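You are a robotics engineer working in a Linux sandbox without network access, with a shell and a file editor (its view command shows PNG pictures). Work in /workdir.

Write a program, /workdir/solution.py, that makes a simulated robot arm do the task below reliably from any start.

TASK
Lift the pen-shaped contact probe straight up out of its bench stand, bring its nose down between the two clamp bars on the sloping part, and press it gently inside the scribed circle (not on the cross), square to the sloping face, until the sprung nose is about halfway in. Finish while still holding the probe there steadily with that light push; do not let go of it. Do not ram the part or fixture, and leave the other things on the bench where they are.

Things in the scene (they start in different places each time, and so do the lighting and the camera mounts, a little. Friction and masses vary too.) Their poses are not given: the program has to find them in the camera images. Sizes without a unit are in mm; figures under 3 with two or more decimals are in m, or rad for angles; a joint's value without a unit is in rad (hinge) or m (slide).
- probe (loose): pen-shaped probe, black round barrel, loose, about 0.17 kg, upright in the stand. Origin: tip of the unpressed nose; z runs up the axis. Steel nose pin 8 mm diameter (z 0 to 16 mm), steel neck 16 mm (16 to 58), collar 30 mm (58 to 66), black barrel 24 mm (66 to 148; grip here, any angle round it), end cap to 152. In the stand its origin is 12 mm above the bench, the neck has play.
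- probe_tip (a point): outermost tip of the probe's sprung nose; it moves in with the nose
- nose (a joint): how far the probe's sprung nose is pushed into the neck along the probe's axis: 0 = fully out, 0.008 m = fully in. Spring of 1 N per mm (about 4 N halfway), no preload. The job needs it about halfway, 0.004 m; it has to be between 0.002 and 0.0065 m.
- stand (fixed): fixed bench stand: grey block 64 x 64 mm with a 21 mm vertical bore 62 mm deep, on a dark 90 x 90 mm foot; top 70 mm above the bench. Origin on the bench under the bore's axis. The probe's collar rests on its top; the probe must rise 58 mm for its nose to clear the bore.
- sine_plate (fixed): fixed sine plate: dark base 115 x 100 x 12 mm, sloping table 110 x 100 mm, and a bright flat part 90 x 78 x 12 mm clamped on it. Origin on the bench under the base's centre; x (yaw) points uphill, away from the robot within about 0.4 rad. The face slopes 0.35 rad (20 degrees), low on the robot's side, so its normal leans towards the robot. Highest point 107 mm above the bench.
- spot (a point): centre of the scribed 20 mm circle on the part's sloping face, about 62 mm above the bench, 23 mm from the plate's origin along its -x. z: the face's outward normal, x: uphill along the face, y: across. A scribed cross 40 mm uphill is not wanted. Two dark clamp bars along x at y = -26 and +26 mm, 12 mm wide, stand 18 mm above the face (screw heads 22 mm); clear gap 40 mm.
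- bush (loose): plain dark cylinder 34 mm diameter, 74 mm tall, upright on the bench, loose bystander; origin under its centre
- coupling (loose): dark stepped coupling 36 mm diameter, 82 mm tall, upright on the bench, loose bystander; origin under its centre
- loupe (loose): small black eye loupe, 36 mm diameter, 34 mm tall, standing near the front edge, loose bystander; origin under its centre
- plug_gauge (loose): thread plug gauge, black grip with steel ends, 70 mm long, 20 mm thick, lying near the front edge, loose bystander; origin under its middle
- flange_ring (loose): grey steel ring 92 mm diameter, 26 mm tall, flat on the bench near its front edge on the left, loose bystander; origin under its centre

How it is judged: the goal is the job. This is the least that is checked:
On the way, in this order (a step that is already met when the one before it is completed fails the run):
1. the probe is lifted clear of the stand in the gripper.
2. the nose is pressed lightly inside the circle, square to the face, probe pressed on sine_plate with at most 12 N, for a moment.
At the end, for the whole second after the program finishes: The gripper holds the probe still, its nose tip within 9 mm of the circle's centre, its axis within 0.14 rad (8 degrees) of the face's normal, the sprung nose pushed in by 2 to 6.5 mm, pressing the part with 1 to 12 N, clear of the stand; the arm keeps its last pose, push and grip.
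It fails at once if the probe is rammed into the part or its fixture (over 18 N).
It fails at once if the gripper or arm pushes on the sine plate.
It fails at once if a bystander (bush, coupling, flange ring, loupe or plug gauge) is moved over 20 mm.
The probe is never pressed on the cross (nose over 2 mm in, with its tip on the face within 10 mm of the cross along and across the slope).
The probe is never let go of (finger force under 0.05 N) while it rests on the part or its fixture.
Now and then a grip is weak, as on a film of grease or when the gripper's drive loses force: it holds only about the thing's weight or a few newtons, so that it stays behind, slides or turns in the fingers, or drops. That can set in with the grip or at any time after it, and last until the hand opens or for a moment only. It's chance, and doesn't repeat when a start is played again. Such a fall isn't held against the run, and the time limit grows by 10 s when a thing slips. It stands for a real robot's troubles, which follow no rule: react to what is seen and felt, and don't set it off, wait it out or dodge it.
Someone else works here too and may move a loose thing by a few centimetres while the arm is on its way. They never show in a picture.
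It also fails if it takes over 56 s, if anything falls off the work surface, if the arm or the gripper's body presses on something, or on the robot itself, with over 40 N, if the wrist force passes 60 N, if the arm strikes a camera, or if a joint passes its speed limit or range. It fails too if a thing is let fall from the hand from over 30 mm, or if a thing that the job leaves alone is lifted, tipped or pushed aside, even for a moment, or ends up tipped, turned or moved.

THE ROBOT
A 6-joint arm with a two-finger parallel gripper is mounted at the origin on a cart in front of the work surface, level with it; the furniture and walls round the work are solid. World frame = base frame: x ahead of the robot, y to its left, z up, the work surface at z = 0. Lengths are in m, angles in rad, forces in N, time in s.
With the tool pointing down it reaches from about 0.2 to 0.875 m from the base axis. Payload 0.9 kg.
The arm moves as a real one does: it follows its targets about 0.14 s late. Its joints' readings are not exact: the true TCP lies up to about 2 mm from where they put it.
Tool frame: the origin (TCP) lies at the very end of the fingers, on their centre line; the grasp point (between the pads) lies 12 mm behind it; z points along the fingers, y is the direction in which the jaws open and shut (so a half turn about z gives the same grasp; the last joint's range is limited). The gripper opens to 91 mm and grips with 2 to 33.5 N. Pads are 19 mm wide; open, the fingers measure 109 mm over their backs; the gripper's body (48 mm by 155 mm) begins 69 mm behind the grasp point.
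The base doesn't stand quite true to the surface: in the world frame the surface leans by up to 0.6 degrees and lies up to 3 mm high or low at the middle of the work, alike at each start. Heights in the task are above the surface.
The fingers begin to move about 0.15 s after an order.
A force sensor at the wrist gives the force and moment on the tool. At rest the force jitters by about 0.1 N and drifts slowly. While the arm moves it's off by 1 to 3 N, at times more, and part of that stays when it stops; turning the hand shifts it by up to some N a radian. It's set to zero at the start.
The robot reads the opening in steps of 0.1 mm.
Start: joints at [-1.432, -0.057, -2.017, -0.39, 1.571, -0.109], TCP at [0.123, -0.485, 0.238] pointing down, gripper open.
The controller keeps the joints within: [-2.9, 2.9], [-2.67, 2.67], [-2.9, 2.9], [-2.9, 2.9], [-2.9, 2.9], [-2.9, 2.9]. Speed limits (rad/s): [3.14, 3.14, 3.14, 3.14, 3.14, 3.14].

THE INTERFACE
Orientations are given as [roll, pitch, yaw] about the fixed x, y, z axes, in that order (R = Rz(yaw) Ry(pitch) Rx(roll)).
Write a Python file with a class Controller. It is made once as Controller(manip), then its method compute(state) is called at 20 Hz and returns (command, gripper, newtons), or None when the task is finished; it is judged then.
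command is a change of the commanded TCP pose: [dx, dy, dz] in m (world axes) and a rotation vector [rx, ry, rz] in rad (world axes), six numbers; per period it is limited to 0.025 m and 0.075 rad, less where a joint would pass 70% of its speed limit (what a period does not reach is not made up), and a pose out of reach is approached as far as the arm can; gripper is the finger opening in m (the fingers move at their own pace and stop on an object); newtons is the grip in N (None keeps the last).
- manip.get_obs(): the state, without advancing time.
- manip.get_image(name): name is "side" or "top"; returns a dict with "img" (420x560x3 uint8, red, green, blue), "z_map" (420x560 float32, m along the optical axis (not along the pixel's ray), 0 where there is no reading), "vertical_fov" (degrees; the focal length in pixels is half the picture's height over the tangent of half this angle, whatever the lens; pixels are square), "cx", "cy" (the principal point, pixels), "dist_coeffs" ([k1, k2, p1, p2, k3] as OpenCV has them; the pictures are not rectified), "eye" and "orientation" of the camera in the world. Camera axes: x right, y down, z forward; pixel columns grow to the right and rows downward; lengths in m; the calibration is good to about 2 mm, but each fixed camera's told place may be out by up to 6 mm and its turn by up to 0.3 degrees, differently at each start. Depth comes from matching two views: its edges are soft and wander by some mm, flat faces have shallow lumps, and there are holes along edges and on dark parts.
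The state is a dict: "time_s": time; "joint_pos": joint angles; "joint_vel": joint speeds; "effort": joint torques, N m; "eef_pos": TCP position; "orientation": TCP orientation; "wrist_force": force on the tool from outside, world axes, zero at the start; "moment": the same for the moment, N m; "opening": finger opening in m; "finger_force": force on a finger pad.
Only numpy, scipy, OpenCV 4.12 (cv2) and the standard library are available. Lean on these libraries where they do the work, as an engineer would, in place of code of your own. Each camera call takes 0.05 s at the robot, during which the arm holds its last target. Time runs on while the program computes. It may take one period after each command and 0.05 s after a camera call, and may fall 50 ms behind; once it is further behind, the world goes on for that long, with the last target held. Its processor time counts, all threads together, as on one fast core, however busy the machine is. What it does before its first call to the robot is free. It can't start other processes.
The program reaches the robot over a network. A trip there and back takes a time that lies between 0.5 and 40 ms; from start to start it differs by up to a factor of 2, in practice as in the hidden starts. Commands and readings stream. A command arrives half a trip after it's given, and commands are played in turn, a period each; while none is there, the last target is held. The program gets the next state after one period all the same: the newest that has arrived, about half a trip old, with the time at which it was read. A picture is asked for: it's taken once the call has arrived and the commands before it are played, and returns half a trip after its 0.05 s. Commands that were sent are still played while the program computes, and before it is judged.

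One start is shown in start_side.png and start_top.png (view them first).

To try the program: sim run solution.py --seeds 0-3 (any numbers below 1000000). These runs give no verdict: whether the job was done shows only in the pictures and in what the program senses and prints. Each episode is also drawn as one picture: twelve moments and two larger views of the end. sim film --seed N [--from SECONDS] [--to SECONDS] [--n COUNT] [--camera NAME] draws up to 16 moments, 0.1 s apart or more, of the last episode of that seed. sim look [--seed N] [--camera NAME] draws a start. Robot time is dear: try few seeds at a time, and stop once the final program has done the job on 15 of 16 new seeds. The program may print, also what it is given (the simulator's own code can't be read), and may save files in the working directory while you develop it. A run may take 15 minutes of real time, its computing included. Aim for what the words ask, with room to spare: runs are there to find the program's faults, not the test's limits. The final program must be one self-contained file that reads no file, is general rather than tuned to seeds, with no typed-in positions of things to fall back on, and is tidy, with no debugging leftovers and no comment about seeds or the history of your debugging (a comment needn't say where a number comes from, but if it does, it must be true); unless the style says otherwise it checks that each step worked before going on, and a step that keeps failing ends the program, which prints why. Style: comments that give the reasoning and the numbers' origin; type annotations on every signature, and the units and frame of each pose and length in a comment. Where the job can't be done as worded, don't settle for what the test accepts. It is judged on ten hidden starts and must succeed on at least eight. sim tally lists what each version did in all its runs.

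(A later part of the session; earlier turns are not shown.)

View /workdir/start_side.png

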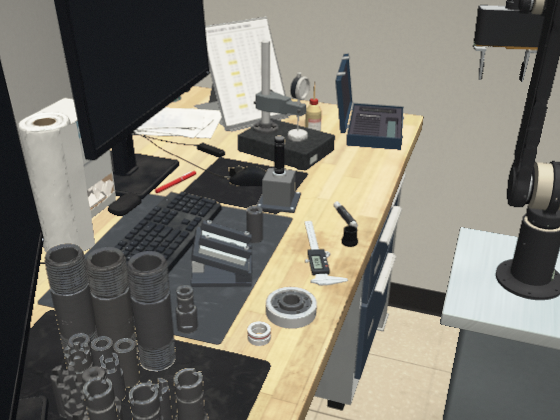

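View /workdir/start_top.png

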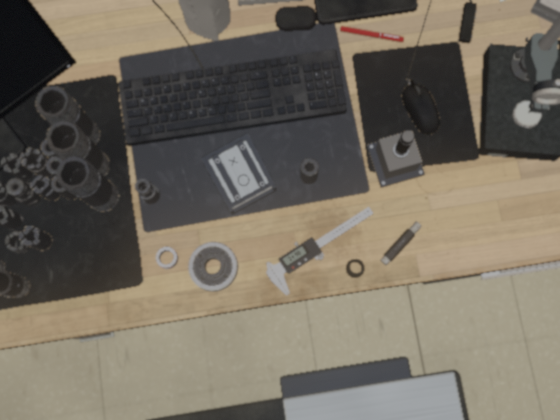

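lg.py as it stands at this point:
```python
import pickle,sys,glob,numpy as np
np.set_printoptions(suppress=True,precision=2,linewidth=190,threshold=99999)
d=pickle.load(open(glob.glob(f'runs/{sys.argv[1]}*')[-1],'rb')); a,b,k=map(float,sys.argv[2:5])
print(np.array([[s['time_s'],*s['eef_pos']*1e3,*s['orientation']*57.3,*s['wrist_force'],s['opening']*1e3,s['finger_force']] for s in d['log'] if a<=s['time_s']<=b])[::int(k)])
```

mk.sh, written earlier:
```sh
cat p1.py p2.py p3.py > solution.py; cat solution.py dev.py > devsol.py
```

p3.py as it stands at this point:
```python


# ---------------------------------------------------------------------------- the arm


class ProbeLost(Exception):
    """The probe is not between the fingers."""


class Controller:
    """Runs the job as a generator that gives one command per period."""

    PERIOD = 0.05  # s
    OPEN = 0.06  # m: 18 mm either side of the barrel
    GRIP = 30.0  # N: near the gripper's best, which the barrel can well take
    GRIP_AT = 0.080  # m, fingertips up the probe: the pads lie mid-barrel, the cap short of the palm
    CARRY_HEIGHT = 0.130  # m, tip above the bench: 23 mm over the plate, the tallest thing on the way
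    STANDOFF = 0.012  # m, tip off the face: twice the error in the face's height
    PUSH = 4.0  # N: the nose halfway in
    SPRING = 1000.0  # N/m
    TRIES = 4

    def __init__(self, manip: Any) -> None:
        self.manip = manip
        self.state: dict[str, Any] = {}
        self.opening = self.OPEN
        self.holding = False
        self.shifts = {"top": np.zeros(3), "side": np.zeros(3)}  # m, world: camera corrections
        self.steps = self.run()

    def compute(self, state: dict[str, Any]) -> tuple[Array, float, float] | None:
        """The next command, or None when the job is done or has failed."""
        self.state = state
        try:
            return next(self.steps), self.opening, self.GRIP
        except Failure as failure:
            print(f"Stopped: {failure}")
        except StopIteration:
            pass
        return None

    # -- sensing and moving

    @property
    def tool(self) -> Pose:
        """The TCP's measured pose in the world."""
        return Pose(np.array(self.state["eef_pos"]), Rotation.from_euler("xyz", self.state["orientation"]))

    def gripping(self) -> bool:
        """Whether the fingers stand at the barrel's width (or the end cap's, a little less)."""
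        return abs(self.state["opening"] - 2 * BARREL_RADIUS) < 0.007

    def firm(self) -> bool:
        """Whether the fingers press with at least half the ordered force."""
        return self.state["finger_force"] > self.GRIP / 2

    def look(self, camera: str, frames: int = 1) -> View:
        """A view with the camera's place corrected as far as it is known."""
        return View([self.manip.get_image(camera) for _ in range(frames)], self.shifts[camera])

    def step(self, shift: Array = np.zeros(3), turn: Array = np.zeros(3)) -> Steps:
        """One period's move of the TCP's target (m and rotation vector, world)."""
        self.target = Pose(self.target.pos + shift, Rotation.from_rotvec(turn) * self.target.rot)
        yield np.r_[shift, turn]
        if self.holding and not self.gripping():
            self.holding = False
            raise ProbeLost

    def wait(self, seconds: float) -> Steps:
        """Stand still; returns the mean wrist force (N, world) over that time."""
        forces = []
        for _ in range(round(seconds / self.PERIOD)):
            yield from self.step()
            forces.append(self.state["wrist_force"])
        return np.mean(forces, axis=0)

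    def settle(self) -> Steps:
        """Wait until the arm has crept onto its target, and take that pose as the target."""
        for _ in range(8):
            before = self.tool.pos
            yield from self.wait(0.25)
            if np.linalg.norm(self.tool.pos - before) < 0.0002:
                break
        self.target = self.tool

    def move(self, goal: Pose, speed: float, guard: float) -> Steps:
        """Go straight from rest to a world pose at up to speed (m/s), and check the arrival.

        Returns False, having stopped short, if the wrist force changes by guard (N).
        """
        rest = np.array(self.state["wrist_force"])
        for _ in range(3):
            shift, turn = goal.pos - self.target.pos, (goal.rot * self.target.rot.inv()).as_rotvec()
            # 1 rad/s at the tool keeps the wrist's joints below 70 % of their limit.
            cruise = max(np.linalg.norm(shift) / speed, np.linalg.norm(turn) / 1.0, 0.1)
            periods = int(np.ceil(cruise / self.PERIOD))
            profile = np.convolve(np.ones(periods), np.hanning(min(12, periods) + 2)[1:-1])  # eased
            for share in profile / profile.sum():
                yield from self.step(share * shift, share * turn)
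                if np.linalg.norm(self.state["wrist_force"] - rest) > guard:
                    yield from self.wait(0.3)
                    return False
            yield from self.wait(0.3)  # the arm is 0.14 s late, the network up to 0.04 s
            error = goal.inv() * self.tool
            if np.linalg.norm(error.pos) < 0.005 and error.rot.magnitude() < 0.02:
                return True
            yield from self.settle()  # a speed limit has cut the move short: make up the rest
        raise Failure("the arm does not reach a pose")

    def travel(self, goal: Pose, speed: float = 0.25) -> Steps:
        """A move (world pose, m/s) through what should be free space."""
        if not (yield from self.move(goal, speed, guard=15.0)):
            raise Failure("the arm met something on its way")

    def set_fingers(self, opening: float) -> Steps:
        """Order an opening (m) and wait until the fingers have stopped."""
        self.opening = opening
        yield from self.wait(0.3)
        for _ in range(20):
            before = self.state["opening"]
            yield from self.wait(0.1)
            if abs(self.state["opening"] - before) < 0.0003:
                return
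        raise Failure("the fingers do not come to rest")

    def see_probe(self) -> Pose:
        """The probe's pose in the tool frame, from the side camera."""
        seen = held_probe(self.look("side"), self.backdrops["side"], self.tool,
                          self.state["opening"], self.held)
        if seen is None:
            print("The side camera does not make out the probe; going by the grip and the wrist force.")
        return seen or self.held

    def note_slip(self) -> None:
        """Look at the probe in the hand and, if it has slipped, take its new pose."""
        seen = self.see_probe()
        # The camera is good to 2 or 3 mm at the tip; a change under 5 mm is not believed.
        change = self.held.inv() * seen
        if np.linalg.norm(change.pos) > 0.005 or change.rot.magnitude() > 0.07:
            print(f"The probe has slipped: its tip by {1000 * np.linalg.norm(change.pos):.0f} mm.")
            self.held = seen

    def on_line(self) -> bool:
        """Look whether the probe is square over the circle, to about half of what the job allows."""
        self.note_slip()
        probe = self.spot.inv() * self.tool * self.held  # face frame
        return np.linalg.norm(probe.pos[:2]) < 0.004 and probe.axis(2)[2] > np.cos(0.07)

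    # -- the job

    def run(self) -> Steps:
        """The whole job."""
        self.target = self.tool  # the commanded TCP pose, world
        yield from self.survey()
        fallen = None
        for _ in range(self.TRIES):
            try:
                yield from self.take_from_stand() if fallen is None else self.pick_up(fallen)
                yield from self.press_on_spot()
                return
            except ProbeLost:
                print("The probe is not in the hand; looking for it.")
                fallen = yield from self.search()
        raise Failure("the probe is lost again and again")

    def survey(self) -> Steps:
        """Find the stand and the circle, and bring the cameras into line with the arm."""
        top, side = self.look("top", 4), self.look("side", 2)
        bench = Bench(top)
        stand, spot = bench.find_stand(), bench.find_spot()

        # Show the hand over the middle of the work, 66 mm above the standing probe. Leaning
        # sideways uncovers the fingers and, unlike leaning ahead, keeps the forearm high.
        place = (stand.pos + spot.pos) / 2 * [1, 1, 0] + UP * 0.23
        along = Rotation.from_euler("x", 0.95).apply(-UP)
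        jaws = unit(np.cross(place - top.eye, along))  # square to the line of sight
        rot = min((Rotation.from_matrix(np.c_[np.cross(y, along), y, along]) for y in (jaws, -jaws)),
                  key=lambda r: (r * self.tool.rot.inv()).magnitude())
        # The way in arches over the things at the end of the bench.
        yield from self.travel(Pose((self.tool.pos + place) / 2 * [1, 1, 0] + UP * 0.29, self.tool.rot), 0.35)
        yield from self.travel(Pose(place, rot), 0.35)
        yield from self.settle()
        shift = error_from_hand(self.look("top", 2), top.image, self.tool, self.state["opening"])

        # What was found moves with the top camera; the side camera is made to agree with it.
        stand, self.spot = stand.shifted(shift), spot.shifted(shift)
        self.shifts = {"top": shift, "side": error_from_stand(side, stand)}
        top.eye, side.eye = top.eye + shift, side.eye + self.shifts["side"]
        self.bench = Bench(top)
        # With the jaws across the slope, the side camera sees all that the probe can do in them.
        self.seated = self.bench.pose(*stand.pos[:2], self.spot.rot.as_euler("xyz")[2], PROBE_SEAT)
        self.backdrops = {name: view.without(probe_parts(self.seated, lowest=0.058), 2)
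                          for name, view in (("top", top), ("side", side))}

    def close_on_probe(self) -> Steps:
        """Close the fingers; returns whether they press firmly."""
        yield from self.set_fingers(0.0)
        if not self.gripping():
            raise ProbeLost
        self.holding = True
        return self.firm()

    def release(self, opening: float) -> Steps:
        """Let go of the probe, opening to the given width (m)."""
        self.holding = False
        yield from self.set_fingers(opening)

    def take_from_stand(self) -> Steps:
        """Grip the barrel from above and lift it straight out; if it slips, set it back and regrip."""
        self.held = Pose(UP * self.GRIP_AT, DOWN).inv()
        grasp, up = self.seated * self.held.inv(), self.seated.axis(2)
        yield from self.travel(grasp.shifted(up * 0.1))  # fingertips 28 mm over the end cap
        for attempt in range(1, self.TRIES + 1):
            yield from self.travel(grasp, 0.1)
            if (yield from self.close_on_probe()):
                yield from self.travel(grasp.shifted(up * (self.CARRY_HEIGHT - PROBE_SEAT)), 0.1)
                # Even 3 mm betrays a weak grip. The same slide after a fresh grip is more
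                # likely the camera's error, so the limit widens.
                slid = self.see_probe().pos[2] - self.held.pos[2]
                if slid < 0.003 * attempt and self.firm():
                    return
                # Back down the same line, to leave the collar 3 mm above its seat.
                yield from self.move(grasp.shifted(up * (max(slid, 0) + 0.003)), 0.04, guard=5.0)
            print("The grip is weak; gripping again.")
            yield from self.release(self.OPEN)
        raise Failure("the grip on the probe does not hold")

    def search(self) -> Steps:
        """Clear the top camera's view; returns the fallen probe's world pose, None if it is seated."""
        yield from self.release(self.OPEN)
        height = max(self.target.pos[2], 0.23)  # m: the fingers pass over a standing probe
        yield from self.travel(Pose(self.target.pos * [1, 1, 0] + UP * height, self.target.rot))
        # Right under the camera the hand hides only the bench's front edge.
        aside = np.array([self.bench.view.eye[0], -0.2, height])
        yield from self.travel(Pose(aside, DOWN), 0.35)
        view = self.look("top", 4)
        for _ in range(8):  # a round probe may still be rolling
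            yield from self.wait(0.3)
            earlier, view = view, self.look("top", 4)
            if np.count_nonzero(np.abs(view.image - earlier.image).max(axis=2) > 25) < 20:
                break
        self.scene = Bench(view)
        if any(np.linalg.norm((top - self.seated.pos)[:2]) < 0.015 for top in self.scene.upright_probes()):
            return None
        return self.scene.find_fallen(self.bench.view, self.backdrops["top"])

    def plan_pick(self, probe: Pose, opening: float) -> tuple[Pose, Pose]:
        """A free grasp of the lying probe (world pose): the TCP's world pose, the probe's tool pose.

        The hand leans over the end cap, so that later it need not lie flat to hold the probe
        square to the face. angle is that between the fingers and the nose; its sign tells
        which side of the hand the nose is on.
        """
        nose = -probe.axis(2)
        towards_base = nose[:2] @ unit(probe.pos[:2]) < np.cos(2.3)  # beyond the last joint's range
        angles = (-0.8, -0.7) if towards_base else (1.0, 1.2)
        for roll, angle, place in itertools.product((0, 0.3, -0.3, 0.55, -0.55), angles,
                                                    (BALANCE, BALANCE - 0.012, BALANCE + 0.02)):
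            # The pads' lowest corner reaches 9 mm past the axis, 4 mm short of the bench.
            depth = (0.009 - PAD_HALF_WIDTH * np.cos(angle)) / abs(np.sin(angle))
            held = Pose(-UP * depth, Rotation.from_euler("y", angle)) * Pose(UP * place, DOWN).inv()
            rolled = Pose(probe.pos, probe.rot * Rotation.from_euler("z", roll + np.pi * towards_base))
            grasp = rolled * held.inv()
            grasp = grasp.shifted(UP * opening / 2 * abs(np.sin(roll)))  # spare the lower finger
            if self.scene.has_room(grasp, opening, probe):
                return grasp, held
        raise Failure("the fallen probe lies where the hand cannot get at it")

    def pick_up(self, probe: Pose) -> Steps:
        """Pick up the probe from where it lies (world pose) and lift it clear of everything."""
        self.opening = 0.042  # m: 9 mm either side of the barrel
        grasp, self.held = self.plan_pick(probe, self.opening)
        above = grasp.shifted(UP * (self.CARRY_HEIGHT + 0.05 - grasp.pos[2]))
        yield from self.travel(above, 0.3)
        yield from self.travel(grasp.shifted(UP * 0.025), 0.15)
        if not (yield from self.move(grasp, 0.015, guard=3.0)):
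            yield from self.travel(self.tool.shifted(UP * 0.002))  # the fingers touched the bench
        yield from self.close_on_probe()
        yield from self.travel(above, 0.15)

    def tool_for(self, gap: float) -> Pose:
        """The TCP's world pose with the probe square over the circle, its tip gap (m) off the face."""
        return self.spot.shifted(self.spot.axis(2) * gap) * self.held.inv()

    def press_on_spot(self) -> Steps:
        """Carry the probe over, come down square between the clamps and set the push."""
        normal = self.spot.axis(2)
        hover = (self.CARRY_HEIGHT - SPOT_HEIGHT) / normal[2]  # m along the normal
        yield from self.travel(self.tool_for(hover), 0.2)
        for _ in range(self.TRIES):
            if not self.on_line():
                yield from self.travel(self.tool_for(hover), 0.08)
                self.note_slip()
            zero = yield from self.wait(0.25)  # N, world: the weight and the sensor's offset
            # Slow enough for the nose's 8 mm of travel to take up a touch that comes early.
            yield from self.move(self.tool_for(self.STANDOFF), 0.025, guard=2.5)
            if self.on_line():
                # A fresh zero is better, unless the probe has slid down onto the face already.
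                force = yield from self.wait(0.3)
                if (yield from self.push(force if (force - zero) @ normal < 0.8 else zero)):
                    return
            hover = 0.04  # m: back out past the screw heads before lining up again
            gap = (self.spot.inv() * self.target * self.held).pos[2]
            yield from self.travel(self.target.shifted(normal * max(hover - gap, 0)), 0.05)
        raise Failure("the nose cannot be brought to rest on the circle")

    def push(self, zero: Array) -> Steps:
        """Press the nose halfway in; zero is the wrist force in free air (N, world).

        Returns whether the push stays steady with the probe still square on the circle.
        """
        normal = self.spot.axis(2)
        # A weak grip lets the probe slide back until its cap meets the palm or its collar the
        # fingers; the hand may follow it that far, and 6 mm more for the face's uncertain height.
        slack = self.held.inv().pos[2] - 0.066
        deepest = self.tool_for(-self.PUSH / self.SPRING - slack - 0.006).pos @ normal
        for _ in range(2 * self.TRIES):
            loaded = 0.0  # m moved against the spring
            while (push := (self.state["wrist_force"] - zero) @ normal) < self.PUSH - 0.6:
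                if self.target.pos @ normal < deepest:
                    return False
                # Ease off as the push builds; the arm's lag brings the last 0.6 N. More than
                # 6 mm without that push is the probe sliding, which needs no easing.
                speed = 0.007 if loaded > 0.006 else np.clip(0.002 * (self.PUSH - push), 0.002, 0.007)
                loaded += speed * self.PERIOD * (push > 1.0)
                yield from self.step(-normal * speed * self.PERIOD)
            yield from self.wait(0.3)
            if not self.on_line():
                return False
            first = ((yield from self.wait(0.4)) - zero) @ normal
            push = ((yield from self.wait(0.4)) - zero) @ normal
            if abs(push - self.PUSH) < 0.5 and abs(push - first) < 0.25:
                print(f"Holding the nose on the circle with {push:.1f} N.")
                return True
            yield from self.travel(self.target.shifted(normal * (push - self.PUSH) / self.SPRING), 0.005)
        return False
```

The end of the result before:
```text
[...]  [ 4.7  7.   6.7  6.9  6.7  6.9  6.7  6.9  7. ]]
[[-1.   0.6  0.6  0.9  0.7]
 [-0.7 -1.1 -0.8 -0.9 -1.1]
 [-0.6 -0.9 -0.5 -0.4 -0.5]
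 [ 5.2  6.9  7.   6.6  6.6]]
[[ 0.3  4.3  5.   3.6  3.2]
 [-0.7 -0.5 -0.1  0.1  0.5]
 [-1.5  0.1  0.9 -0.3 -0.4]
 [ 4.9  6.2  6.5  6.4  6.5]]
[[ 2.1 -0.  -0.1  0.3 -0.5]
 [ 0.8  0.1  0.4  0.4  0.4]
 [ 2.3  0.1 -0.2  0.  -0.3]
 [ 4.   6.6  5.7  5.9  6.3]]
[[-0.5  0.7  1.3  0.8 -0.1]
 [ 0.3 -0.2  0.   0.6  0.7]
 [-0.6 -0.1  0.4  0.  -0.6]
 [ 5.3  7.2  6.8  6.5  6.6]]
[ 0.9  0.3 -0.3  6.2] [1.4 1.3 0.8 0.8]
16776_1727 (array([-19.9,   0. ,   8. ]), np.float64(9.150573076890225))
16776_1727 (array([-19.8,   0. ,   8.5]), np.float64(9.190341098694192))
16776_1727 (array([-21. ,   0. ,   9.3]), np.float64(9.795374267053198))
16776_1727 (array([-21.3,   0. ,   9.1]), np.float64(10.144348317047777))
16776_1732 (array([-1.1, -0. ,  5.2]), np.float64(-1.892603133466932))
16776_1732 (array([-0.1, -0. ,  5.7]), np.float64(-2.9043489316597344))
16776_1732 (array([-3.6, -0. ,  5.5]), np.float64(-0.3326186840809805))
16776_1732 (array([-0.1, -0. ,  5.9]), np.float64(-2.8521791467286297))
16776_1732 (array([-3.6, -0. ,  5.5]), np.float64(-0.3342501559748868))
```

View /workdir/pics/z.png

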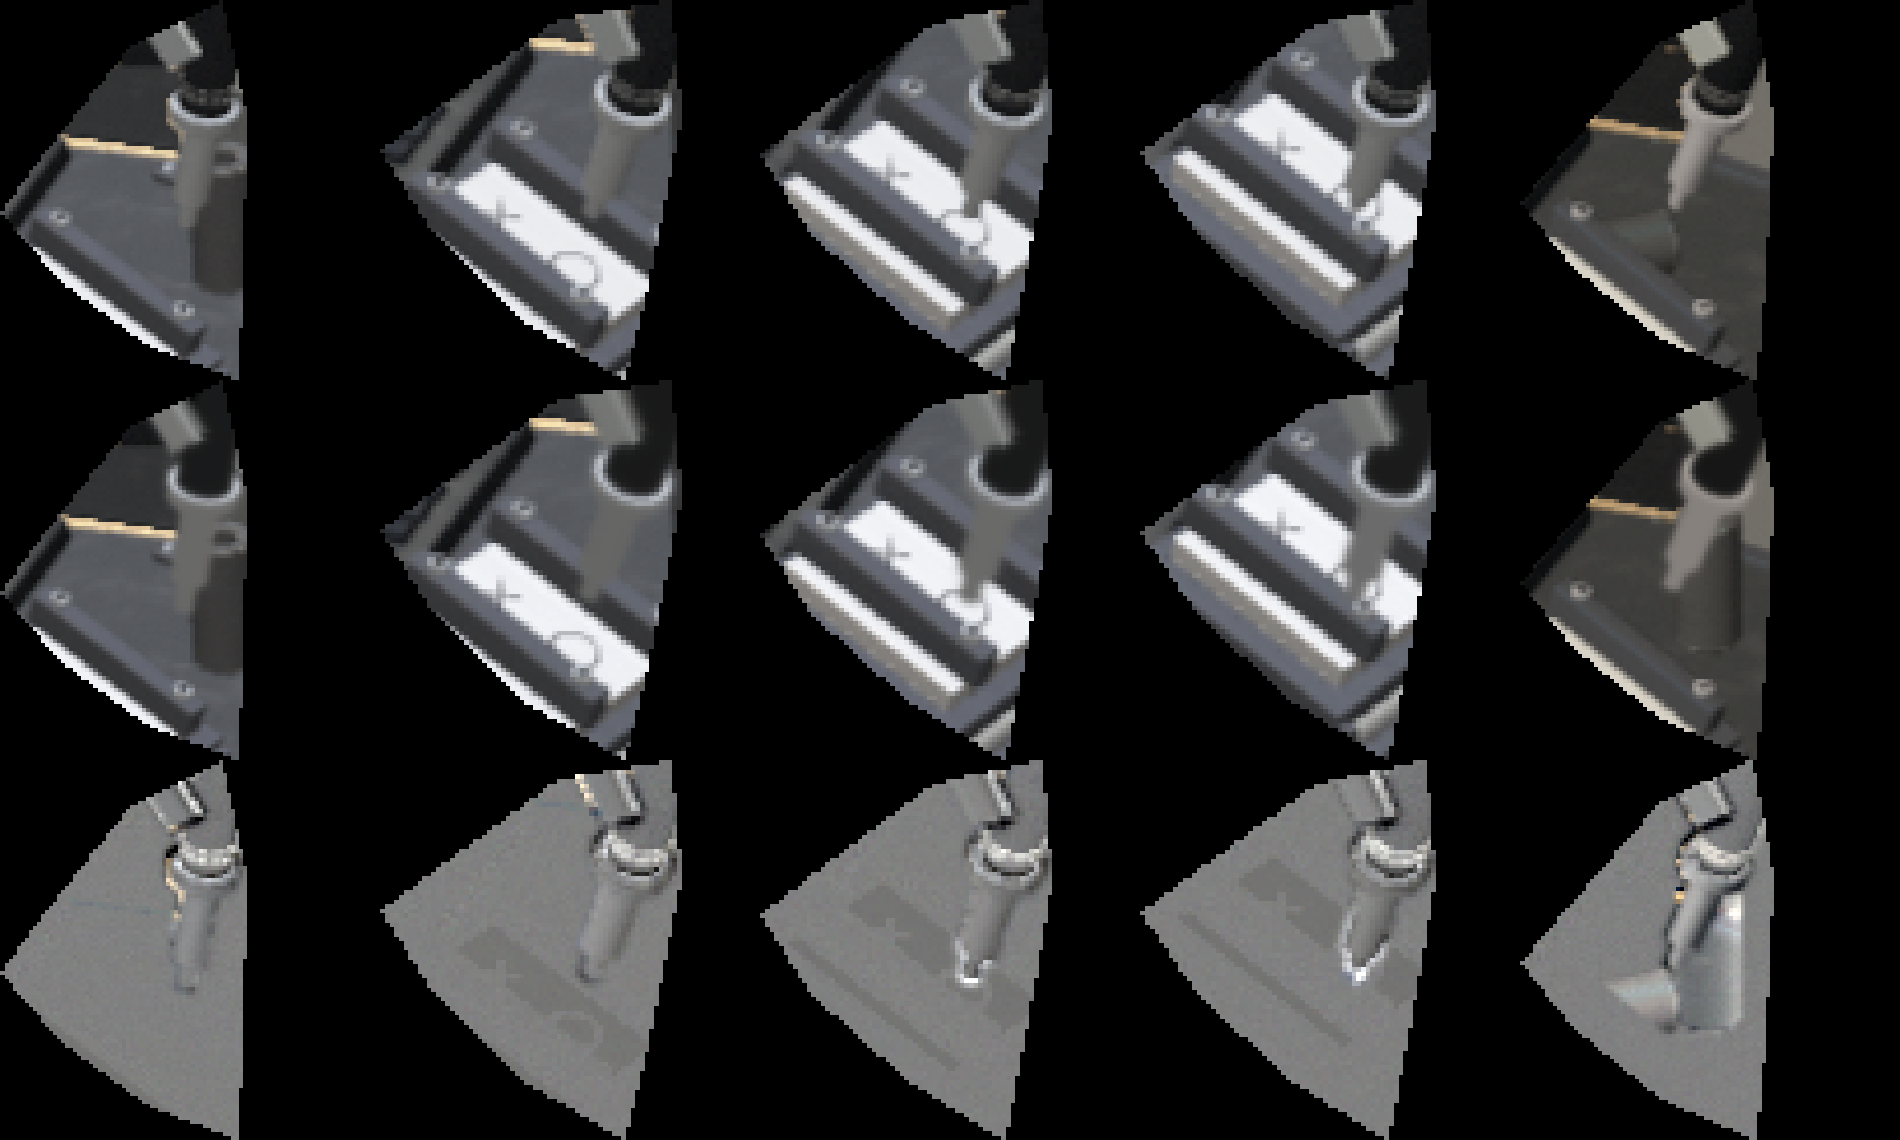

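```bash
cd /workdir; mv runs/* old/; r(){ echo "$1" > hack.txt; sim run devsol.py --seeds $2 | grep -v -e drawn -e printed -e ' run$'; }; r "drop 0.0 0.8 10 0.027" 30; r "drop 2.6 3.8 1 0.0245" 31;  r "weak 2.8 3.5" 32; r "drop 6.2 7.0 3 0.0245" 33
```

```text
seed 30: ran (34.41 s, 1.48 s of it while the program computed)
  peaks (forces smoothed over 0.04 s; joint_speed as a share of its limit): {'wrist_N': 2.39, 'joint_speed': 0.29}
     hack ['drop', '0.0', '0.8', '10', '0.027'] 0.73
     t=4.6 cal [5.1  3.13 6.83] [-5.12 -2.15  0.56] [0.68]
    The probe is not in the hand; looking for it.
     t=22.3 see [0.99 1.05 0.46] tip 1.8 gain 0.40 open 23.5 ff 22.7 [-0.13 -0.07 -1.85]
     t=24.9 see [ 2.06  0.36 -2.81] tip -2.8 gain 0.53 open 23.4 ff 30.0 [-0.01 -0.11 -2.27]
     t=28.7 see [ 1.65  0.63 -2.5 ] tip -2.7 gain 0.65 open 23.4 ff 30.0 [-0.04 -0.19 -1.89]
     t=32.0 see [ 1.74  0.61 -2.87] tip -3.3 gain 0.66 open 23.4 ff 30.0 [-1.68 -0.52  1.52]
    Holding the nose on the circle with 3.8 N.
     id 17054_1936_69 min ff 0.0
     end tip in face [ 0.24  0.88 -2.96] F [-0.88 -0.62  2.09] spot [516.55 193.24  64.4 ] bench z 3.629479760666812
seed 31: ran (23.5 s, 1.32 s of it while the program computed)
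  peaks (forces smoothed over 0.04 s; joint_speed as a share of its limit): {'wrist_N': 2.39, 'joint_speed': 0.28}
     hack ['drop', '2.6', '3.8', '1', '0.0245'] 3.32
     t=4.6 cal [-3.36 -1.43 -0.69] [1.51 0.66 0.02] [0.78]
     t=11.8 see [ 0.71 -0.12 -1.3 ] tip -1.6 gain 0.42 open 23.4 ff 30.0 [-0.43  0.16 -1.64]
     t=14.5 see [ 0.98 -5.1  -0.81] tip -0.4 gain 0.55 open 23.4 ff 30.0 [-0.68  0.13 -1.93]
    The probe has slipped: its tip by 5 mm.
     t=18.1 see [-0.46 -0.04  0.56] tip 0.5 gain 0.54 open 23.4 ff 30.0 [-0.59 -0.11 -1.77]
     t=21.2 see [ 0.42 -0.07 -0.3 ] tip -0.1 gain 0.53 open 23.4 ff 30.0 [-2.38  0.37  1.38]
    Holding the nose on the circle with 3.7 N.
     id 17102_1958_79 min ff 0.0
     end tip in face [ 0.05  0.73 -1.12] F [-1.82  0.39  2.23] spot [ 542.06 -134.35   67.62] bench z 4.681775577190647
seed 32: ran (23.64 s, 1.32 s of it while the program computed)
  peaks (forces smoothed over 0.04 s; joint_speed as a share of its limit): {'wrist_N': 2.62, 'joint_speed': 0.28}
     hack ['weak', '2.8', '3.5'] 3.35
     t=4.7 cal [ -0.71 -10.31   0.91] [-1.56 -4.06  4.58] [0.81]
     t=11.8 see [ 0.77  0.02 -0.94] tip -0.9 gain 0.40 open 23.4 ff 30.0 [ 0.3  -0.15 -2.16]
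     t=14.3 see [ 1.27 -0.14  0.09] tip 1.4 gain 0.66 open 23.9 ff 2.0 [ 0.33  0.02 -1.87]
     t=18.1 see [ 1.85  0.   -0.83] tip 0.4 gain 0.58 open 23.9 ff 2.0 [ 0.1   0.11 -2.02]
     t=21.3 see [ 2.12  0.09 -1.07] tip 0.2 gain 0.70 open 23.9 ff 2.0 [-1.15  0.28  1.59]
    Holding the nose on the circle with 3.9 N.
     id 17137_1978_55 min ff 1.9999874755740166
     end tip in face [ 0.06  0.7  -1.9 ] F [-0.52  0.31  2.05] spot [542.24 -57.33  68.16] bench z 5.695703707840522
seed 33: ran (35.25 s, 1.36 s of it while the program computed)
  peaks (forces smoothed over 0.04 s; joint_speed as a share of its limit): {'wrist_N': 2.98, 'joint_speed': 0.39}
     hack ['drop', '6.2', '7.0', '3', '0.0245'] 6.28
     t=4.6 cal [ 2.92  0.98 -2.79] [ 4.49 -3.93  7.45] [0.74]
    The probe is not in the hand; looking for it.
     t=22.9 see [-0.99 -0.37 -0.48] tip -1.8 gain 0.41 open 23.4 ff 30.0 [-0.16 -0.2  -1.62]
     t=25.5 see [-0.36 -1.51 -0.46] tip -1.2 gain 0.60 open 23.4 ff 30.0 [-0.24 -0.17 -1.86]
     t=29.3 see [-0.61 -0.98 -0.64] tip -1.7 gain 0.62 open 23.4 ff 30.0 [-0.21 -0.12 -1.57]
     t=32.9 see [-0.2  -0.84 -1.12] tip -2.2 gain 0.64 open 23.4 ff 30.0 [-2.08  0.03  1.87]
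    Holding the nose on the circle with 4.1 N.
     id 17172_1998_46 min ff 6.274663880467415
     end tip in face [-0.02  0.75 -3.87] F [-1.28 -0.15  2.65] spot [ 536.15 -105.47   68.73] bench z 5.602062460576037
```

```bash
cd /workdir; python3 lg.py 17172 9.2 12.5 3; python3 lg.py 17054 19.5 23.5 3;  r(){ echo "$1" > hack.txt; sim run devsol.py --seeds $2 | grep -v -e printed -e ' run$'; };  r "drop 6.0 6.8 3 0.0245" 34
```

```text
[[  9.23 552.08 207.35  96.06 179.52  -0.36 -11.2   -0.18  -0.31  -0.19  56.72   0.  ]
 [  9.38 552.08 207.33  96.03 179.52  -0.36 -11.2   -0.23  -0.26  -0.15  36.63   0.  ]
 [  9.53 552.07 207.31  96.02 179.51  -0.36 -11.19  -0.55  -0.27   0.16  23.42  29.99]
 [  9.68 552.1  207.33  96.06 179.52  -0.36 -11.19  -0.06   0.31  -0.02  23.64  12.61]
 [  9.83 552.09 207.31  96.04 179.52  -0.36 -11.19  -0.24  -0.12   0.17  23.75   6.28]
 [  9.98 550.65 206.93  96.61 179.39  -0.09 -11.31  -0.02  -0.24  -1.04  23.75   6.27]
 [ 10.13 550.71 206.91 105.31 179.39  -0.12 -11.27  -0.73   0.08  -1.72  23.75   6.27]
 [ 10.28 551.66 206.92 119.77 179.41  -0.3  -11.25   0.51   0.35  -1.74  23.75   6.27]
 [ 10.43 552.01 207.01 134.99 179.45  -0.37 -11.26  -0.99   0.51  -1.69  23.75   6.27]
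 [ 10.58 552.06 207.02 149.86 179.44  -0.39 -11.25  -0.89  -1.02  -0.33  23.64   6.27]
 [ 10.73 552.08 207.29 164.86 179.43  -0.42 -11.21   0.94   0.01  -0.64  12.43   0.  ]
 [ 10.88 552.19 208.8  176.35 179.74  -0.42 -11.18   0.04  -0.37   1.07   0.56   0.  ]
 [ 11.03 551.52 208.34 176.93 179.6   -0.3  -11.19  -0.34  -0.11  -0.44  16.65   0.  ]
 [ 11.18 551.47 208.18 176.91 179.55  -0.3  -11.2   -0.18  -0.01  -0.06  38.74   0.  ]
 [ 11.33 551.51 208.09 176.93 179.53  -0.32 -11.2   -0.13   0.04  -0.38  57.83   0.  ]
 [ 11.48 551.54 208.13 176.98 179.52  -0.33 -11.19  -0.12  -0.28  -0.31  59.94   0.  ]
 [ 11.63 551.49 208.1  177.24 179.51  -0.32 -11.19  -0.06  -0.1   -0.39  60.05   0.  ]
 [ 11.78 550.96 207.93 186.29 179.44  -0.19 -11.19  -0.42  -0.37  -1.62  60.05   0.  ]
 [ 11.93 552.04 208.23 212.79 179.54  -0.4  -11.19  -0.03  -1.04   0.46  60.05   0.  ]
 [ 12.08 552.32 208.31 228.55 179.61  -0.52 -11.19  -0.72  -0.07   0.23  60.05   0.  ]
 [ 12.23 551.46 208.04 229.39 179.5   -0.32 -11.2   -0.11  -0.04  -0.24  60.05   0.  ]
 [ 12.38 551.39 208.02 229.44 179.49  -0.3  -11.19  -0.12  -0.28  -0.04  60.05   0.  ]]
[[ 19.52 571.71 -68.64  96.74 179.49  -0.24   4.57   0.1   -0.26   0.03  60.05   0.  ]
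 [ 19.67 571.7  -68.76  96.64 179.48  -0.24   4.56   0.01  -0.11  -0.09  60.05   0.  ]
 [ 19.82 571.65 -68.77  96.57 179.49  -0.24   4.55  -0.15  -0.22  -0.18  60.05   0.  ]
 [ 19.97 571.63 -68.79  96.52 179.49  -0.23   4.56  -0.13  -0.49  -0.09  43.84   0.  ]
 [ 20.12 571.63 -68.76  96.5  179.49  -0.23   4.56  -0.58   0.07   0.07  23.42  30.02]
 [ 20.27 571.63 -68.76  96.5  179.49  -0.23   4.56  -0.23   0.03   0.1   23.42  29.99]
 [ 20.42 571.62 -68.74  96.48 179.5   -0.23   4.56  -0.07   0.04   0.01  23.53  22.72]
 [ 20.57 570.86 -68.62  96.51 179.54  -0.07   4.54  -0.32  -0.34  -0.83  23.53  22.66]
 [ 20.72 569.24 -68.28 101.08 179.62   0.2    4.54  -0.25  -0.4   -2.55  23.53  22.66]
 [ 20.87 570.54 -68.56 114.83 179.55  -0.04   4.54  -0.18  -1.34  -2.07  23.53  22.66]
 [ 21.02 571.17 -68.69 130.28 179.5   -0.17   4.54   0.87  -0.22  -2.47  23.53  22.66]
 [ 21.17 571.26 -68.72 145.32 179.49  -0.21   4.54   0.09  -0.61  -2.28  23.53  22.66]
 [ 21.32 571.23 -68.71 160.15 179.49  -0.22   4.53   0.43  -0.7   -1.39  23.53  22.66]
 [ 21.47 571.15 -68.55 174.87 179.49  -0.21   4.52   0.53  -0.67  -2.53  23.53  22.66]
 [ 21.62 571.13 -68.24 189.56 179.49  -0.22   4.54  -0.24  -0.91  -2.12  23.53  22.66]
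 [ 21.77 571.19 -68.03 202.86 179.48  -0.25   4.55  -0.2    0.06  -1.65  23.53  22.66]
 [ 21.92 571.15 -67.89 211.21 179.48  -0.26   4.56   0.05  -0.58  -1.87  23.53  22.66]
 [ 22.07 570.93 -67.84 213.84 179.49  -0.21   4.56  -0.05  -0.22  -1.73  23.53  22.66]
 [ 22.22 570.86 -67.81 214.14 179.5   -0.19   4.56  -0.05  -0.28  -1.8   23.53  22.66]
 [ 22.62 570.96 -67.84 214.4  179.49  -0.21   4.56  -0.27  -0.03  -1.99  23.53  22.66]
 [ 22.77 570.97 -67.6  214.9  179.45  -0.25   4.54  -0.    -0.69  -2.14  23.53  22.66]
 [ 22.92 569.26 -63.38 215.65 179.21  -0.74   4.51  -1.1   -0.9   -1.5   23.53  22.66]
 [ 23.07 562.59 -47.47 214.47 179.33  -1.88   4.52  -1.21  -0.06  -0.72  23.53  22.66]
 [ 23.22 552.79 -23.6  213.73 179.33  -3.69   4.55  -0.63  -0.28  -2.66  23.53  22.66]
 [ 23.37 541.85   2.98 213.04 179.33  -5.74   4.58  -0.19  -1.12  -1.08  23.53  22.66]]
seed 34: ran (23.28 s, 1.46 s of it while the program computed)
  peaks (forces smoothed over 0.04 s; joint_speed as a share of its limit): {'wrist_N': 2.18, 'joint_speed': 0.35}
     hack ['drop', '6.0', '6.8', '3', '0.0245'] 6.68
     t=4.6 cal [2.27 4.52 4.17] [6.12 0.35 2.56] [0.73]
     t=12.0 see [ 0.18  0.59 -0.17] tip -0.1 gain 0.35 open 23.4 ff 30.0 [ 0.25 -0.3  -1.64]
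     t=14.7 see [ 3.21 -0.35  0.02] tip 3.2 gain 0.46 open 23.4 ff 30.0 [-0.02  0.23 -1.58]
    The probe is not in the hand; looking for it.
    Stopped: the probe was lost and is not seen on the bench
     id 17245_2061_5 min ff 0.0
     end tip in face [-269.78 -391.07  188.36] F [ 0.06  0.04 -0.23] spot [503.66 227.29  64.28] bench z 4.39007709920202
seed 34 drawn, picture: /workdir/pics/film_30_34.png
```

```bash
cd /workdir; python3 lg.py 17245 16.2 19 1; sim film --seed 34 --from 16.3 --to 19.3 --n 12
```

```text
[[ 16.24 455.12 223.74 193.14 179.26 -20.57   7.34   0.7    0.18  -1.58  23.42  29.97]
 [ 16.29 455.58 223.73 191.98 179.26 -20.57   7.33   0.33   0.24  -1.91  23.42  29.97]
 [ 16.34 456.05 223.75 190.86 179.26 -20.58   7.33   0.22   0.03  -2.06  23.42  29.97]
 [ 16.39 456.49 223.76 189.7  179.26 -20.58   7.32   0.2   -0.11  -1.17  23.42  29.97]
 [ 16.44 456.93 223.79 188.54 179.26 -20.58   7.33   0.03  -0.17  -1.82  23.42  29.97]
 [ 16.49 457.38 223.81 187.39 179.26 -20.58   7.32   0.75   0.52  -1.85  23.42  29.97]
 [ 16.54 457.8  223.86 186.21 179.26 -20.58   7.32   0.67   0.22  -1.46  23.42  29.97]
 [ 16.59 458.24 223.88 185.06 179.26 -20.57   7.32   0.49   0.02  -1.21  23.42  29.97]
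 [ 16.64 458.66 223.94 183.89 179.26 -20.58   7.32   0.76   0.03  -0.84  23.42  29.97]
 [ 16.69 459.11 223.98 182.76 179.26 -20.58   7.32   0.36   0.08  -1.18  23.42  29.97]
 [ 16.74 459.54 224.03 181.59 179.26 -20.58   7.32   0.32   0.13  -1.49  23.42  29.97]
 [ 16.79 459.97 224.06 180.43 179.26 -20.58   7.33   0.2    0.46  -1.9   23.42  29.97]
 [ 16.84 460.5  224.14 179.43 179.27 -20.61   7.32   0.57   0.43  -0.43  24.2    0.  ]
 [ 16.89 461.18 224.24 178.77 179.28 -20.69   7.31   0.66   0.69   0.16  24.42   0.11]
 [ 16.94 461.64 224.31 177.69 179.28 -20.69   7.32   0.38   0.25   0.33  24.42   0.  ]
 [ 16.99 462.15 224.36 176.6  179.28 -20.69   7.31   0.26   0.18   0.28  21.2    0.  ]
 [ 17.04 462.62 224.46 175.49 179.28 -20.69   7.31   0.38  -0.15   0.32  15.32   0.  ]
 [ 17.09 463.01 224.47 174.25 179.28 -20.67   7.32   0.24   0.16   0.13   8.33   0.  ]
 [ 17.14 463.21 224.42 173.17 179.27 -20.64   7.32   0.66  -0.05   0.13   3.     0.  ]
 [ 17.19 463.29 224.43 172.52 179.27 -20.62   7.32   0.3    0.02  -0.15   1.     0.  ]
 [ 17.24 463.34 224.44 172.22 179.27 -20.62   7.32   0.5    0.21   0.     4.22   0.  ]
 [ 17.29 463.37 224.42 172.06 179.27 -20.61   7.32   0.62   0.23   0.15  10.21   0.  ]
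 [ 17.34 463.37 224.45 172.01 179.27 -20.61   7.32   0.69   0.05   0.06  17.21   0.  ]
 [ 17.39 463.35 224.42 171.92 179.27 -20.6    7.32   0.45   0.15   0.27  24.42   0.  ]
 [ 17.44 463.32 224.42 171.88 179.27 -20.6    7.32   0.26   0.11   0.17  31.86   0.  ]
 [ 17.49 463.31 224.41 171.84 179.27 -20.6    7.32   0.15   0.15   0.05  39.29   0.  ]
 [ 17.54 463.3  224.42 171.84 179.26 -20.6    7.32   0.29   0.04  -0.07  46.73   0.  ]
 [ 17.59 463.3  224.41 171.81 179.27 -20.59   7.32   0.3    0.16   0.13  54.06   0.  ]
 [ 17.64 463.26 224.42 171.78 179.26 -20.59   7.32   0.15  -0.04   0.    57.94   0.  ]
 [ 17.69 463.27 224.41 171.8  179.27 -20.59   7.32   0.4    0.08   0.19  59.27   0.  ]
 [ 17.74 463.27 224.38 171.77 179.26 -20.59   7.32   0.49  -0.01   0.1   59.72   0.  ]
 [ 17.79 463.27 224.4  171.76 179.26 -20.59   7.32   0.45   0.06   0.25  59.94   0.  ]
 [ 17.84 463.24 224.38 171.73 179.26 -20.58   7.33   0.35   0.15   0.12  59.94   0.  ]
 [ 17.89 463.26 224.4  171.75 179.26 -20.59   7.32   0.32   0.19  -0.05  59.94   0.  ]
 [ 17.94 463.23 224.38 171.71 179.26 -20.58   7.32   0.59  -0.08   0.15  60.05   0.  ]
 [ 17.99 462.53 224.09 171.69 179.21 -20.4    7.34   0.4   -0.07  -1.11  60.05   0.  ]
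 [ 18.04 461.78 223.77 173.85 179.16 -20.22   7.36   0.11   0.23  -1.83  60.05   0.  ]
 [ 18.09 461.68 223.73 179.57 179.15 -20.17   7.36   0.04  -0.18  -1.74  60.05   0.  ]
 [ 18.14 461.93 223.83 188.08 179.15 -20.2    7.36   0.43  -0.36  -0.66  60.05   0.  ]
 [ 18.19 462.35 223.99 198.21 179.18 -20.28   7.35  -0.27   0.24  -0.27  60.05   0.  ]
 [ 18.24 462.79 224.16 208.34 179.21 -20.39   7.34   1.52  -0.05   1.47  60.05   0.  ]
 [ 18.29 463.14 224.32 216.9  179.24 -20.51   7.33   0.87  -0.85   1.57  60.05   0.  ]
 [ 18.34 463.25 224.38 222.69 179.26 -20.57   7.32   1.02  -0.46   0.41  60.05   0.  ]
 [ 18.39 463.13 224.34 225.79 179.26 -20.55   7.33   0.56   0.59   0.52  60.05   0.  ]
 [ 18.44 462.93 224.22 227.16 179.24 -20.5    7.33  -0.14   0.2    0.44  60.05   0.  ]
 [ 18.49 462.8  224.18 227.79 179.23 -20.47   7.34   0.09  -0.01   0.32  60.05   0.  ]
 [ 18.54 462.76 224.16 228.13 179.22 -20.45   7.34   0.05  -0.2   -0.17  60.05   0.  ]
 [ 18.59 462.78 224.17 228.44 179.23 -20.46   7.34   0.25   0.5   -0.19  60.05   0.  ]
 [ 18.64 462.84 224.21 228.69 179.23 -20.47   7.34   0.32   0.16  -0.01  60.05   0.  ]
 [ 18.69 462.88 224.21 228.91 179.24 -20.48   7.33   0.32  -0.02   0.18  60.05   0.  ]
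 [ 18.74 462.84 224.06 229.16 179.24 -20.49   7.33   0.56   0.37   0.06  60.05   0.  ]
 [ 18.79 462.82 223.62 229.84 179.26 -20.52   7.33   0.27   0.8   -0.83  60.05   0.  ]
 [ 18.84 462.35 222.64 230.76 179.3  -20.54   7.34   0.38   0.1   -0.26  60.05   0.  ]
 [ 18.89 460.52 220.72 231.04 179.35 -20.42   7.39  -0.51   1.41  -0.6   60.05   0.  ]
 [ 18.94 458.03 215.86 230.93 179.33 -20.18   7.35   1.01   0.63  -0.23  60.05   0.  ]
 [ 18.99 454.46 209.05 230.76 179.34 -19.83   7.24   1.56   1.42  -1.09  60.05   0.  ]]
picture: /workdir/pics/part_0_34.png
```

```bash
cd /workdir; python3 - <<'E'
s=open('p3.py').read()
s=s.replace('''speed: float, guard: float) -> Steps:''','''speed: float, guard: float, while_firm: bool = False) -> Steps:''')
s=s.replace('''        Returns False, having stopped short, if the wrist force changes by guard (N).
''','''        Returns False, having stopped short, if the wrist force changes by guard (N) or, with
        while_firm, if the fingers lose their force.
''')
s=s.replace('''                if np.linalg.norm(self.state["wrist_force"] - rest) > guard:
''','''                touched = np.linalg.norm(self.state["wrist_force"] - rest) > guard
                if touched or (while_firm and not self.firm()):
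''')
s=s.replace('''with at least half the ordered force."""
        return self.state["finger_force"] > self.GRIP / 2''','''with the ordered force; a sound grip is within 1 % of it."""
        return self.state["finger_force"] > 0.9 * self.GRIP''')
s=s.replace("guard=15.0","guard=self.BUMP").replace("    TRIES = 4\n","    BUMP = 10.0  # N: more than the wrist sensor is ever off in motion\n    TRIES = 4\n")
s=s.replace('''                yield from self.take_from_stand() if fallen is None else self.pick_up(fallen)
                yield from self.press_on_spot()
''','''                if fallen is None:
                    yield from self.take_from_stand()
                    # Upright, a slipping probe stays between the pads; tilted, it would fall out.
                    yield from self.carry(self.seated.rot)
                else:
                    yield from self.pick_up(fallen)
                    yield from self.carry(self.spot.rot)
                yield from self.press_on_spot()
''')
a=s.index("    def close_on_probe"); b=s.index("    def release")
s=s[:a]+'''    def close_on_probe(self) -> Steps:
        """Close the fingers and check that the barrel is between them."""
        yield from self.set_fingers(0.0)
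        if not self.gripping():
            raise ProbeLost
        self.holding = True

'''+s[b:]
a=s.index("        for attempt in range(1"); b=s.index('            print("The grip is weak')
s=s[:a]+'''        lifted = grasp.shifted(up * (self.CARRY_HEIGHT - PROBE_SEAT))
        for attempt in range(1, self.TRIES + 1):
            yield from self.travel(grasp, 0.1)
            yield from self.close_on_probe()
            slid = 0.0  # m
            if self.firm() and (yield from self.move(lifted, 0.1, self.BUMP, while_firm=True)):
                # Even 3 mm betrays a weak grip. The same slide after a fresh grip is more
                # likely the camera's error, so the limit widens.
                slid = max(self.see_probe().pos[2] - self.held.pos[2], 0.0)
                if slid < 0.003 * attempt and self.firm():
                    return
            # Back down the same line, to leave the collar 2 mm above its seat.
            excess = (self.target.pos - grasp.pos) @ up - slid - 0.002
            if excess > 0:
                yield from self.move(self.target.shifted(-up * excess), 0.04, guard=4.0)
'''+s[b:]
a=s.index("    def press_on_spot"); b=s.index("    def push(")
s=s[:a]+'''    def carry(self, attitude: Rotation) -> Steps:
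        """Bring the probe, in a world orientation, over the circle and down between the clamps."""
        probe = Pose(self.spot.apply(UP * self.STANDOFF), attitude)
        yield from self.travel(probe.shifted(UP * (self.CARRY_HEIGHT - SPOT_HEIGHT - self.STANDOFF))
                               * self.held.inv(), 0.2)
        self.note_slip()
        self.zero = yield from self.wait(0.2)  # N, world: the weight and the sensor's offset
        # Slow enough for the nose's 8 mm of travel to take up a touch that comes early.
        yield from self.move(probe * self.held.inv(), 0.025, guard=2.5)
        self.note_slip()

    def press_on_spot(self) -> Steps:
        """Tilt the probe square about its tip and set the push; back off and retry if it strays."""
        for _ in range(self.TRIES):
            yield from self.move(self.tool_for(self.STANDOFF), 0.04, guard=4.0)
            if self.on_line():
                # Tilting shifts the sensor's zero, so it is taken again, unless the probe has
                # slid down and rests on the face.
                if self.in_face().pos[2] > self.STANDOFF / 2:
                    self.zero = yield from self.wait(0.3)
                if (yield from self.push()):
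                    return
            retreat = max(self.STANDOFF - self.in_face().pos[2], 0.0)  # m
            yield from self.travel(self.target.shifted(self.spot.axis(2) * retreat), 0.04)
        raise Failure("the nose cannot be brought to rest on the circle")

'''+s[b:]
s=s.replace('''    def push(self, zero: Array) -> Steps:
        """Press the nose halfway in; zero is the wrist force in free air (N, world).

        Returns whether the push stays steady with the probe still square on the circle.
        """
        normal = self.spot.axis(2)
''','''    def push(self) -> Steps:
        """Press the nose halfway in; returns whether it stays so, square and on the circle."""
        normal, zero = self.spot.axis(2), self.zero
''')
s=s.replace('''    def on_line(self)''','''    def in_face(self) -> Pose:
        """The held probe's pose in the face frame."""
        return self.spot.inv() * self.tool * self.held

    def on_line(self)''').replace("        probe = self.spot.inv() * self.tool * self.held  # face frame\n","        probe = self.in_face()\n")
s=s.replace('''        yield from self.close_on_probe()
        yield from self.travel(above, 0.15)''','''        for _ in range(self.TRIES):
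            yield from self.close_on_probe()
            if self.firm():
                yield from self.travel(above, 0.15)
                return
            print("The grip is weak; gripping again.")
            yield from self.release(opening)
        raise Failure("the grip on the fallen probe does not hold")''')
s=s.replace('''        self.opening = 0.042  # m: 9 mm either side of the barrel
        grasp, self.held = self.plan_pick(probe, self.opening)''','''        self.opening = opening = 0.042  # m: 9 mm either side of the barrel
        grasp, self.held = self.plan_pick(probe, opening)''')
# give the grip time to build before it is judged
s=s.replace('''        yield from self.set_fingers(0.0)
''','''        yield from self.set_fingers(0.0)
        yield from self.wait(0.1)  # the force builds after the fingers have stopped
''')
open('p3.py','w').write(s)
E
sh mk.sh; mv runs/* old/; r(){ echo "$1" > hack.txt; sim run devsol.py --seeds $2 | grep -v -e printed -e ' run$' -e drawn; };  r "drop 6.0 6.8 3 0.0245" 34; r "drop 2.9 3.6 8 0.027" 35-36; r "weak 0.5 1.0" 37
```

```text
seed 34: ran (25.54 s, 1.68 s of it while the program computed)
  peaks (forces smoothed over 0.04 s; joint_speed as a share of its limit): {'wrist_N': 4.4, 'joint_speed': 0.29}
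     hack ['drop', '6.0', '6.8', '3', '0.0245'] 6.56
     t=4.6 cal [2.44 4.51 3.48] [6.19 0.67 2.04] [0.73]
     t=12.0 see [ 0.27  0.52 -0.38] tip -0.4 gain 0.36 open 23.4 ff 30.0 [ 0.11 -0.11 -1.79]
     t=14.6 see [1.94 0.32 0.3 ] tip 2.5 gain 0.61 open 23.4 ff 30.0 [ 0.14 -0.14 -1.54]
     t=17.7 see [ 12.51 -42.01 -18.73] tip -20.2 gain 0.59 open 23.4 ff 14.7 [-0.21 -0.16 -2.01]
    The probe has slipped: its tip by 51 mm.
     t=20.3 see [ 5.59 -1.59 -3.58] tip -0.7 gain 0.54 open 22.1 ff 30.0 [ 0.67  0.16 -1.76]
     t=23.2 see [ 5.6  -1.34 -3.88] tip -1.2 gain 0.53 open 22.1 ff 30.0 [-0.39 -0.31  2.12]
    Holding the nose on the circle with 4.0 N.
     id 17371_2131_80 min ff 5.817957848819333e-07
     end tip in face [0.2  0.95 0.29] F [ 0.3  -0.34  2.12] spot [503.83 227.29  63.58] bench z 3.7390048968277925
seed 35: ran (43.49 s, 2.05 s of it while the program computed)
  peaks (forces smoothed over 0.04 s; joint_speed as a share of its limit): {'wrist_N': 2.66, 'joint_speed': 0.5}
     hack ['drop', '2.9', '3.6', '8', '0.027'] 3.31
     t=4.5 cal [ 2.26 -0.1  -2.75] [ 3.13 -4.68  7.99] [0.76]
    The grip is weak; gripping again.
     t=14.0 see [ 0.18  0.81 -0.88] tip -1.4 gain 0.55 open 23.4 ff 30.0 [ 0.    0.34 -1.62]
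    The probe is not in the hand; looking for it.
     t=19.5 fallen [416.53  17.7   18.52] [0.88 0.47 0.03]
    The grip is weak; gripping again.
    The grip is weak; gripping again.
     t=33.5 see [ 1.11  6.15 -2.27] tip -2.9 gain 0.72 open 23.2 ff 30.0 [ 0.36  0.44 -1.74]
    The probe has slipped: its tip by 7 mm.
     t=37.4 see [-0.79  3.19  0.64] tip 0.3 gain 0.47 open 23.2 ff 30.0 [ 0.69  0.52 -1.73]
     t=38.0 see [-0.92  3.16  0.78] tip 0.4 gain 0.47 open 23.2 ff 30.0 [ 0.43  0.44 -1.96]
     t=41.1 see [-1.04  0.07  0.9 ] tip 0.5 gain 0.40 open 23.2 ff 30.0 [-0.92  0.51  1.5 ]
    Holding the nose on the circle with 3.9 N.
     id 17406_2157_59 min ff 0.0
     end tip in face [ 0.15  0.72 -1.29] F [-0.38  0.4   1.83] spot [ 505.36 -145.63   68.74] bench z 5.981324684555981
seed 36: ran (40.18 s, 2.33 s of it while the program computed)
  peaks (forces smoothed over 0.04 s; joint_speed as a share of its limit): {'wrist_N': 2.42, 'joint_speed': 0.58}
     hack ['drop', '2.9', '3.6', '8', '0.027'] 3.04
     t=4.6 cal [1.21 4.37 3.71] [ 0.72  0.47 -0.43] [0.78]
     t=11.8 see [ 0.85  0.98 -0.73] tip -0.4 gain 0.46 open 23.4 ff 30.0 [ 0.18  0.4  -1.97]
    The probe is not in the hand; looking for it.
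     t=17.5 fallen [455.98  70.31  15.87] [ 0.6  -0.8   0.04]
     t=29.9 see [-0.69  2.4   0.63] tip 0.4 gain 0.69 open 23.3 ff 30.0 [-0.19  0.4  -1.98]
     t=33.5 see [-0.81  2.73  0.46] tip -0.0 gain 0.64 open 23.3 ff 30.0 [ 0.08  0.3  -1.96]
     t=34.2 see [-0.82  2.66  0.44] tip -0.1 gain 0.64 open 23.3 ff 30.0 [ 0.    0.58 -1.93]
     t=37.8 see [-0.51  2.28 -0.43] tip -1.3 gain 0.66 open 23.3 ff 30.0 [-1.4   0.2   1.51]
    Holding the nose on the circle with 4.0 N.
     id 17406_2158_67 min ff 0.0
     end tip in face [-0.42  0.94 -5.46] F [-0.77  0.07  1.88] spot [513.65 194.67  64.47] bench z 3.4729829665382073
seed 37: ran (29.97 s, 1.5 s of it while the program computed)
  peaks (forces smoothed over 0.04 s; joint_speed as a share of its limit): {'wrist_N': 2.47, 'joint_speed': 0.29}
     hack ['weak', '0.5', '1.0'] 0.51
     t=4.6 cal [-3.6   0.08 -0.16] [-1.54 -1.98  1.79] [0.79]
    The grip is weak; gripping again.
     t=16.4 see [-0.21 -0.19  0.59] tip 0.8 gain 0.44 open 23.4 ff 30.0 [ 0.18 -0.73 -1.92]
     t=19.2 see [-0.55  1.21 -0.15] tip -0.8 gain 0.69 open 23.4 ff 30.0 [ 0.23 -0.55 -1.89]
     t=22.7 see [ 0.05  0.89 -0.54] tip -0.9 gain 0.60 open 23.4 ff 30.0 [ 0.27 -0.58 -2.04]
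     t=24.5 see [1.26 0.96 0.05] tip 1.3 gain 0.56 open 23.4 ff 30.0 [ 0.35 -0.63 -1.88]
     t=27.6 see [ 1.6   0.95 -0.25] tip 1.2 gain 0.54 open 23.4 ff 30.0 [-1.08 -0.49  1.55]
    Holding the nose on the circle with 4.0 N.
     id 17455_2196_76 min ff 0.0
     end tip in face [ 0.05  0.71 -1.38] F [-0.51 -0.28  2.14] spot [ 518.97 -105.28   67.53] bench z 4.901981663475252
```

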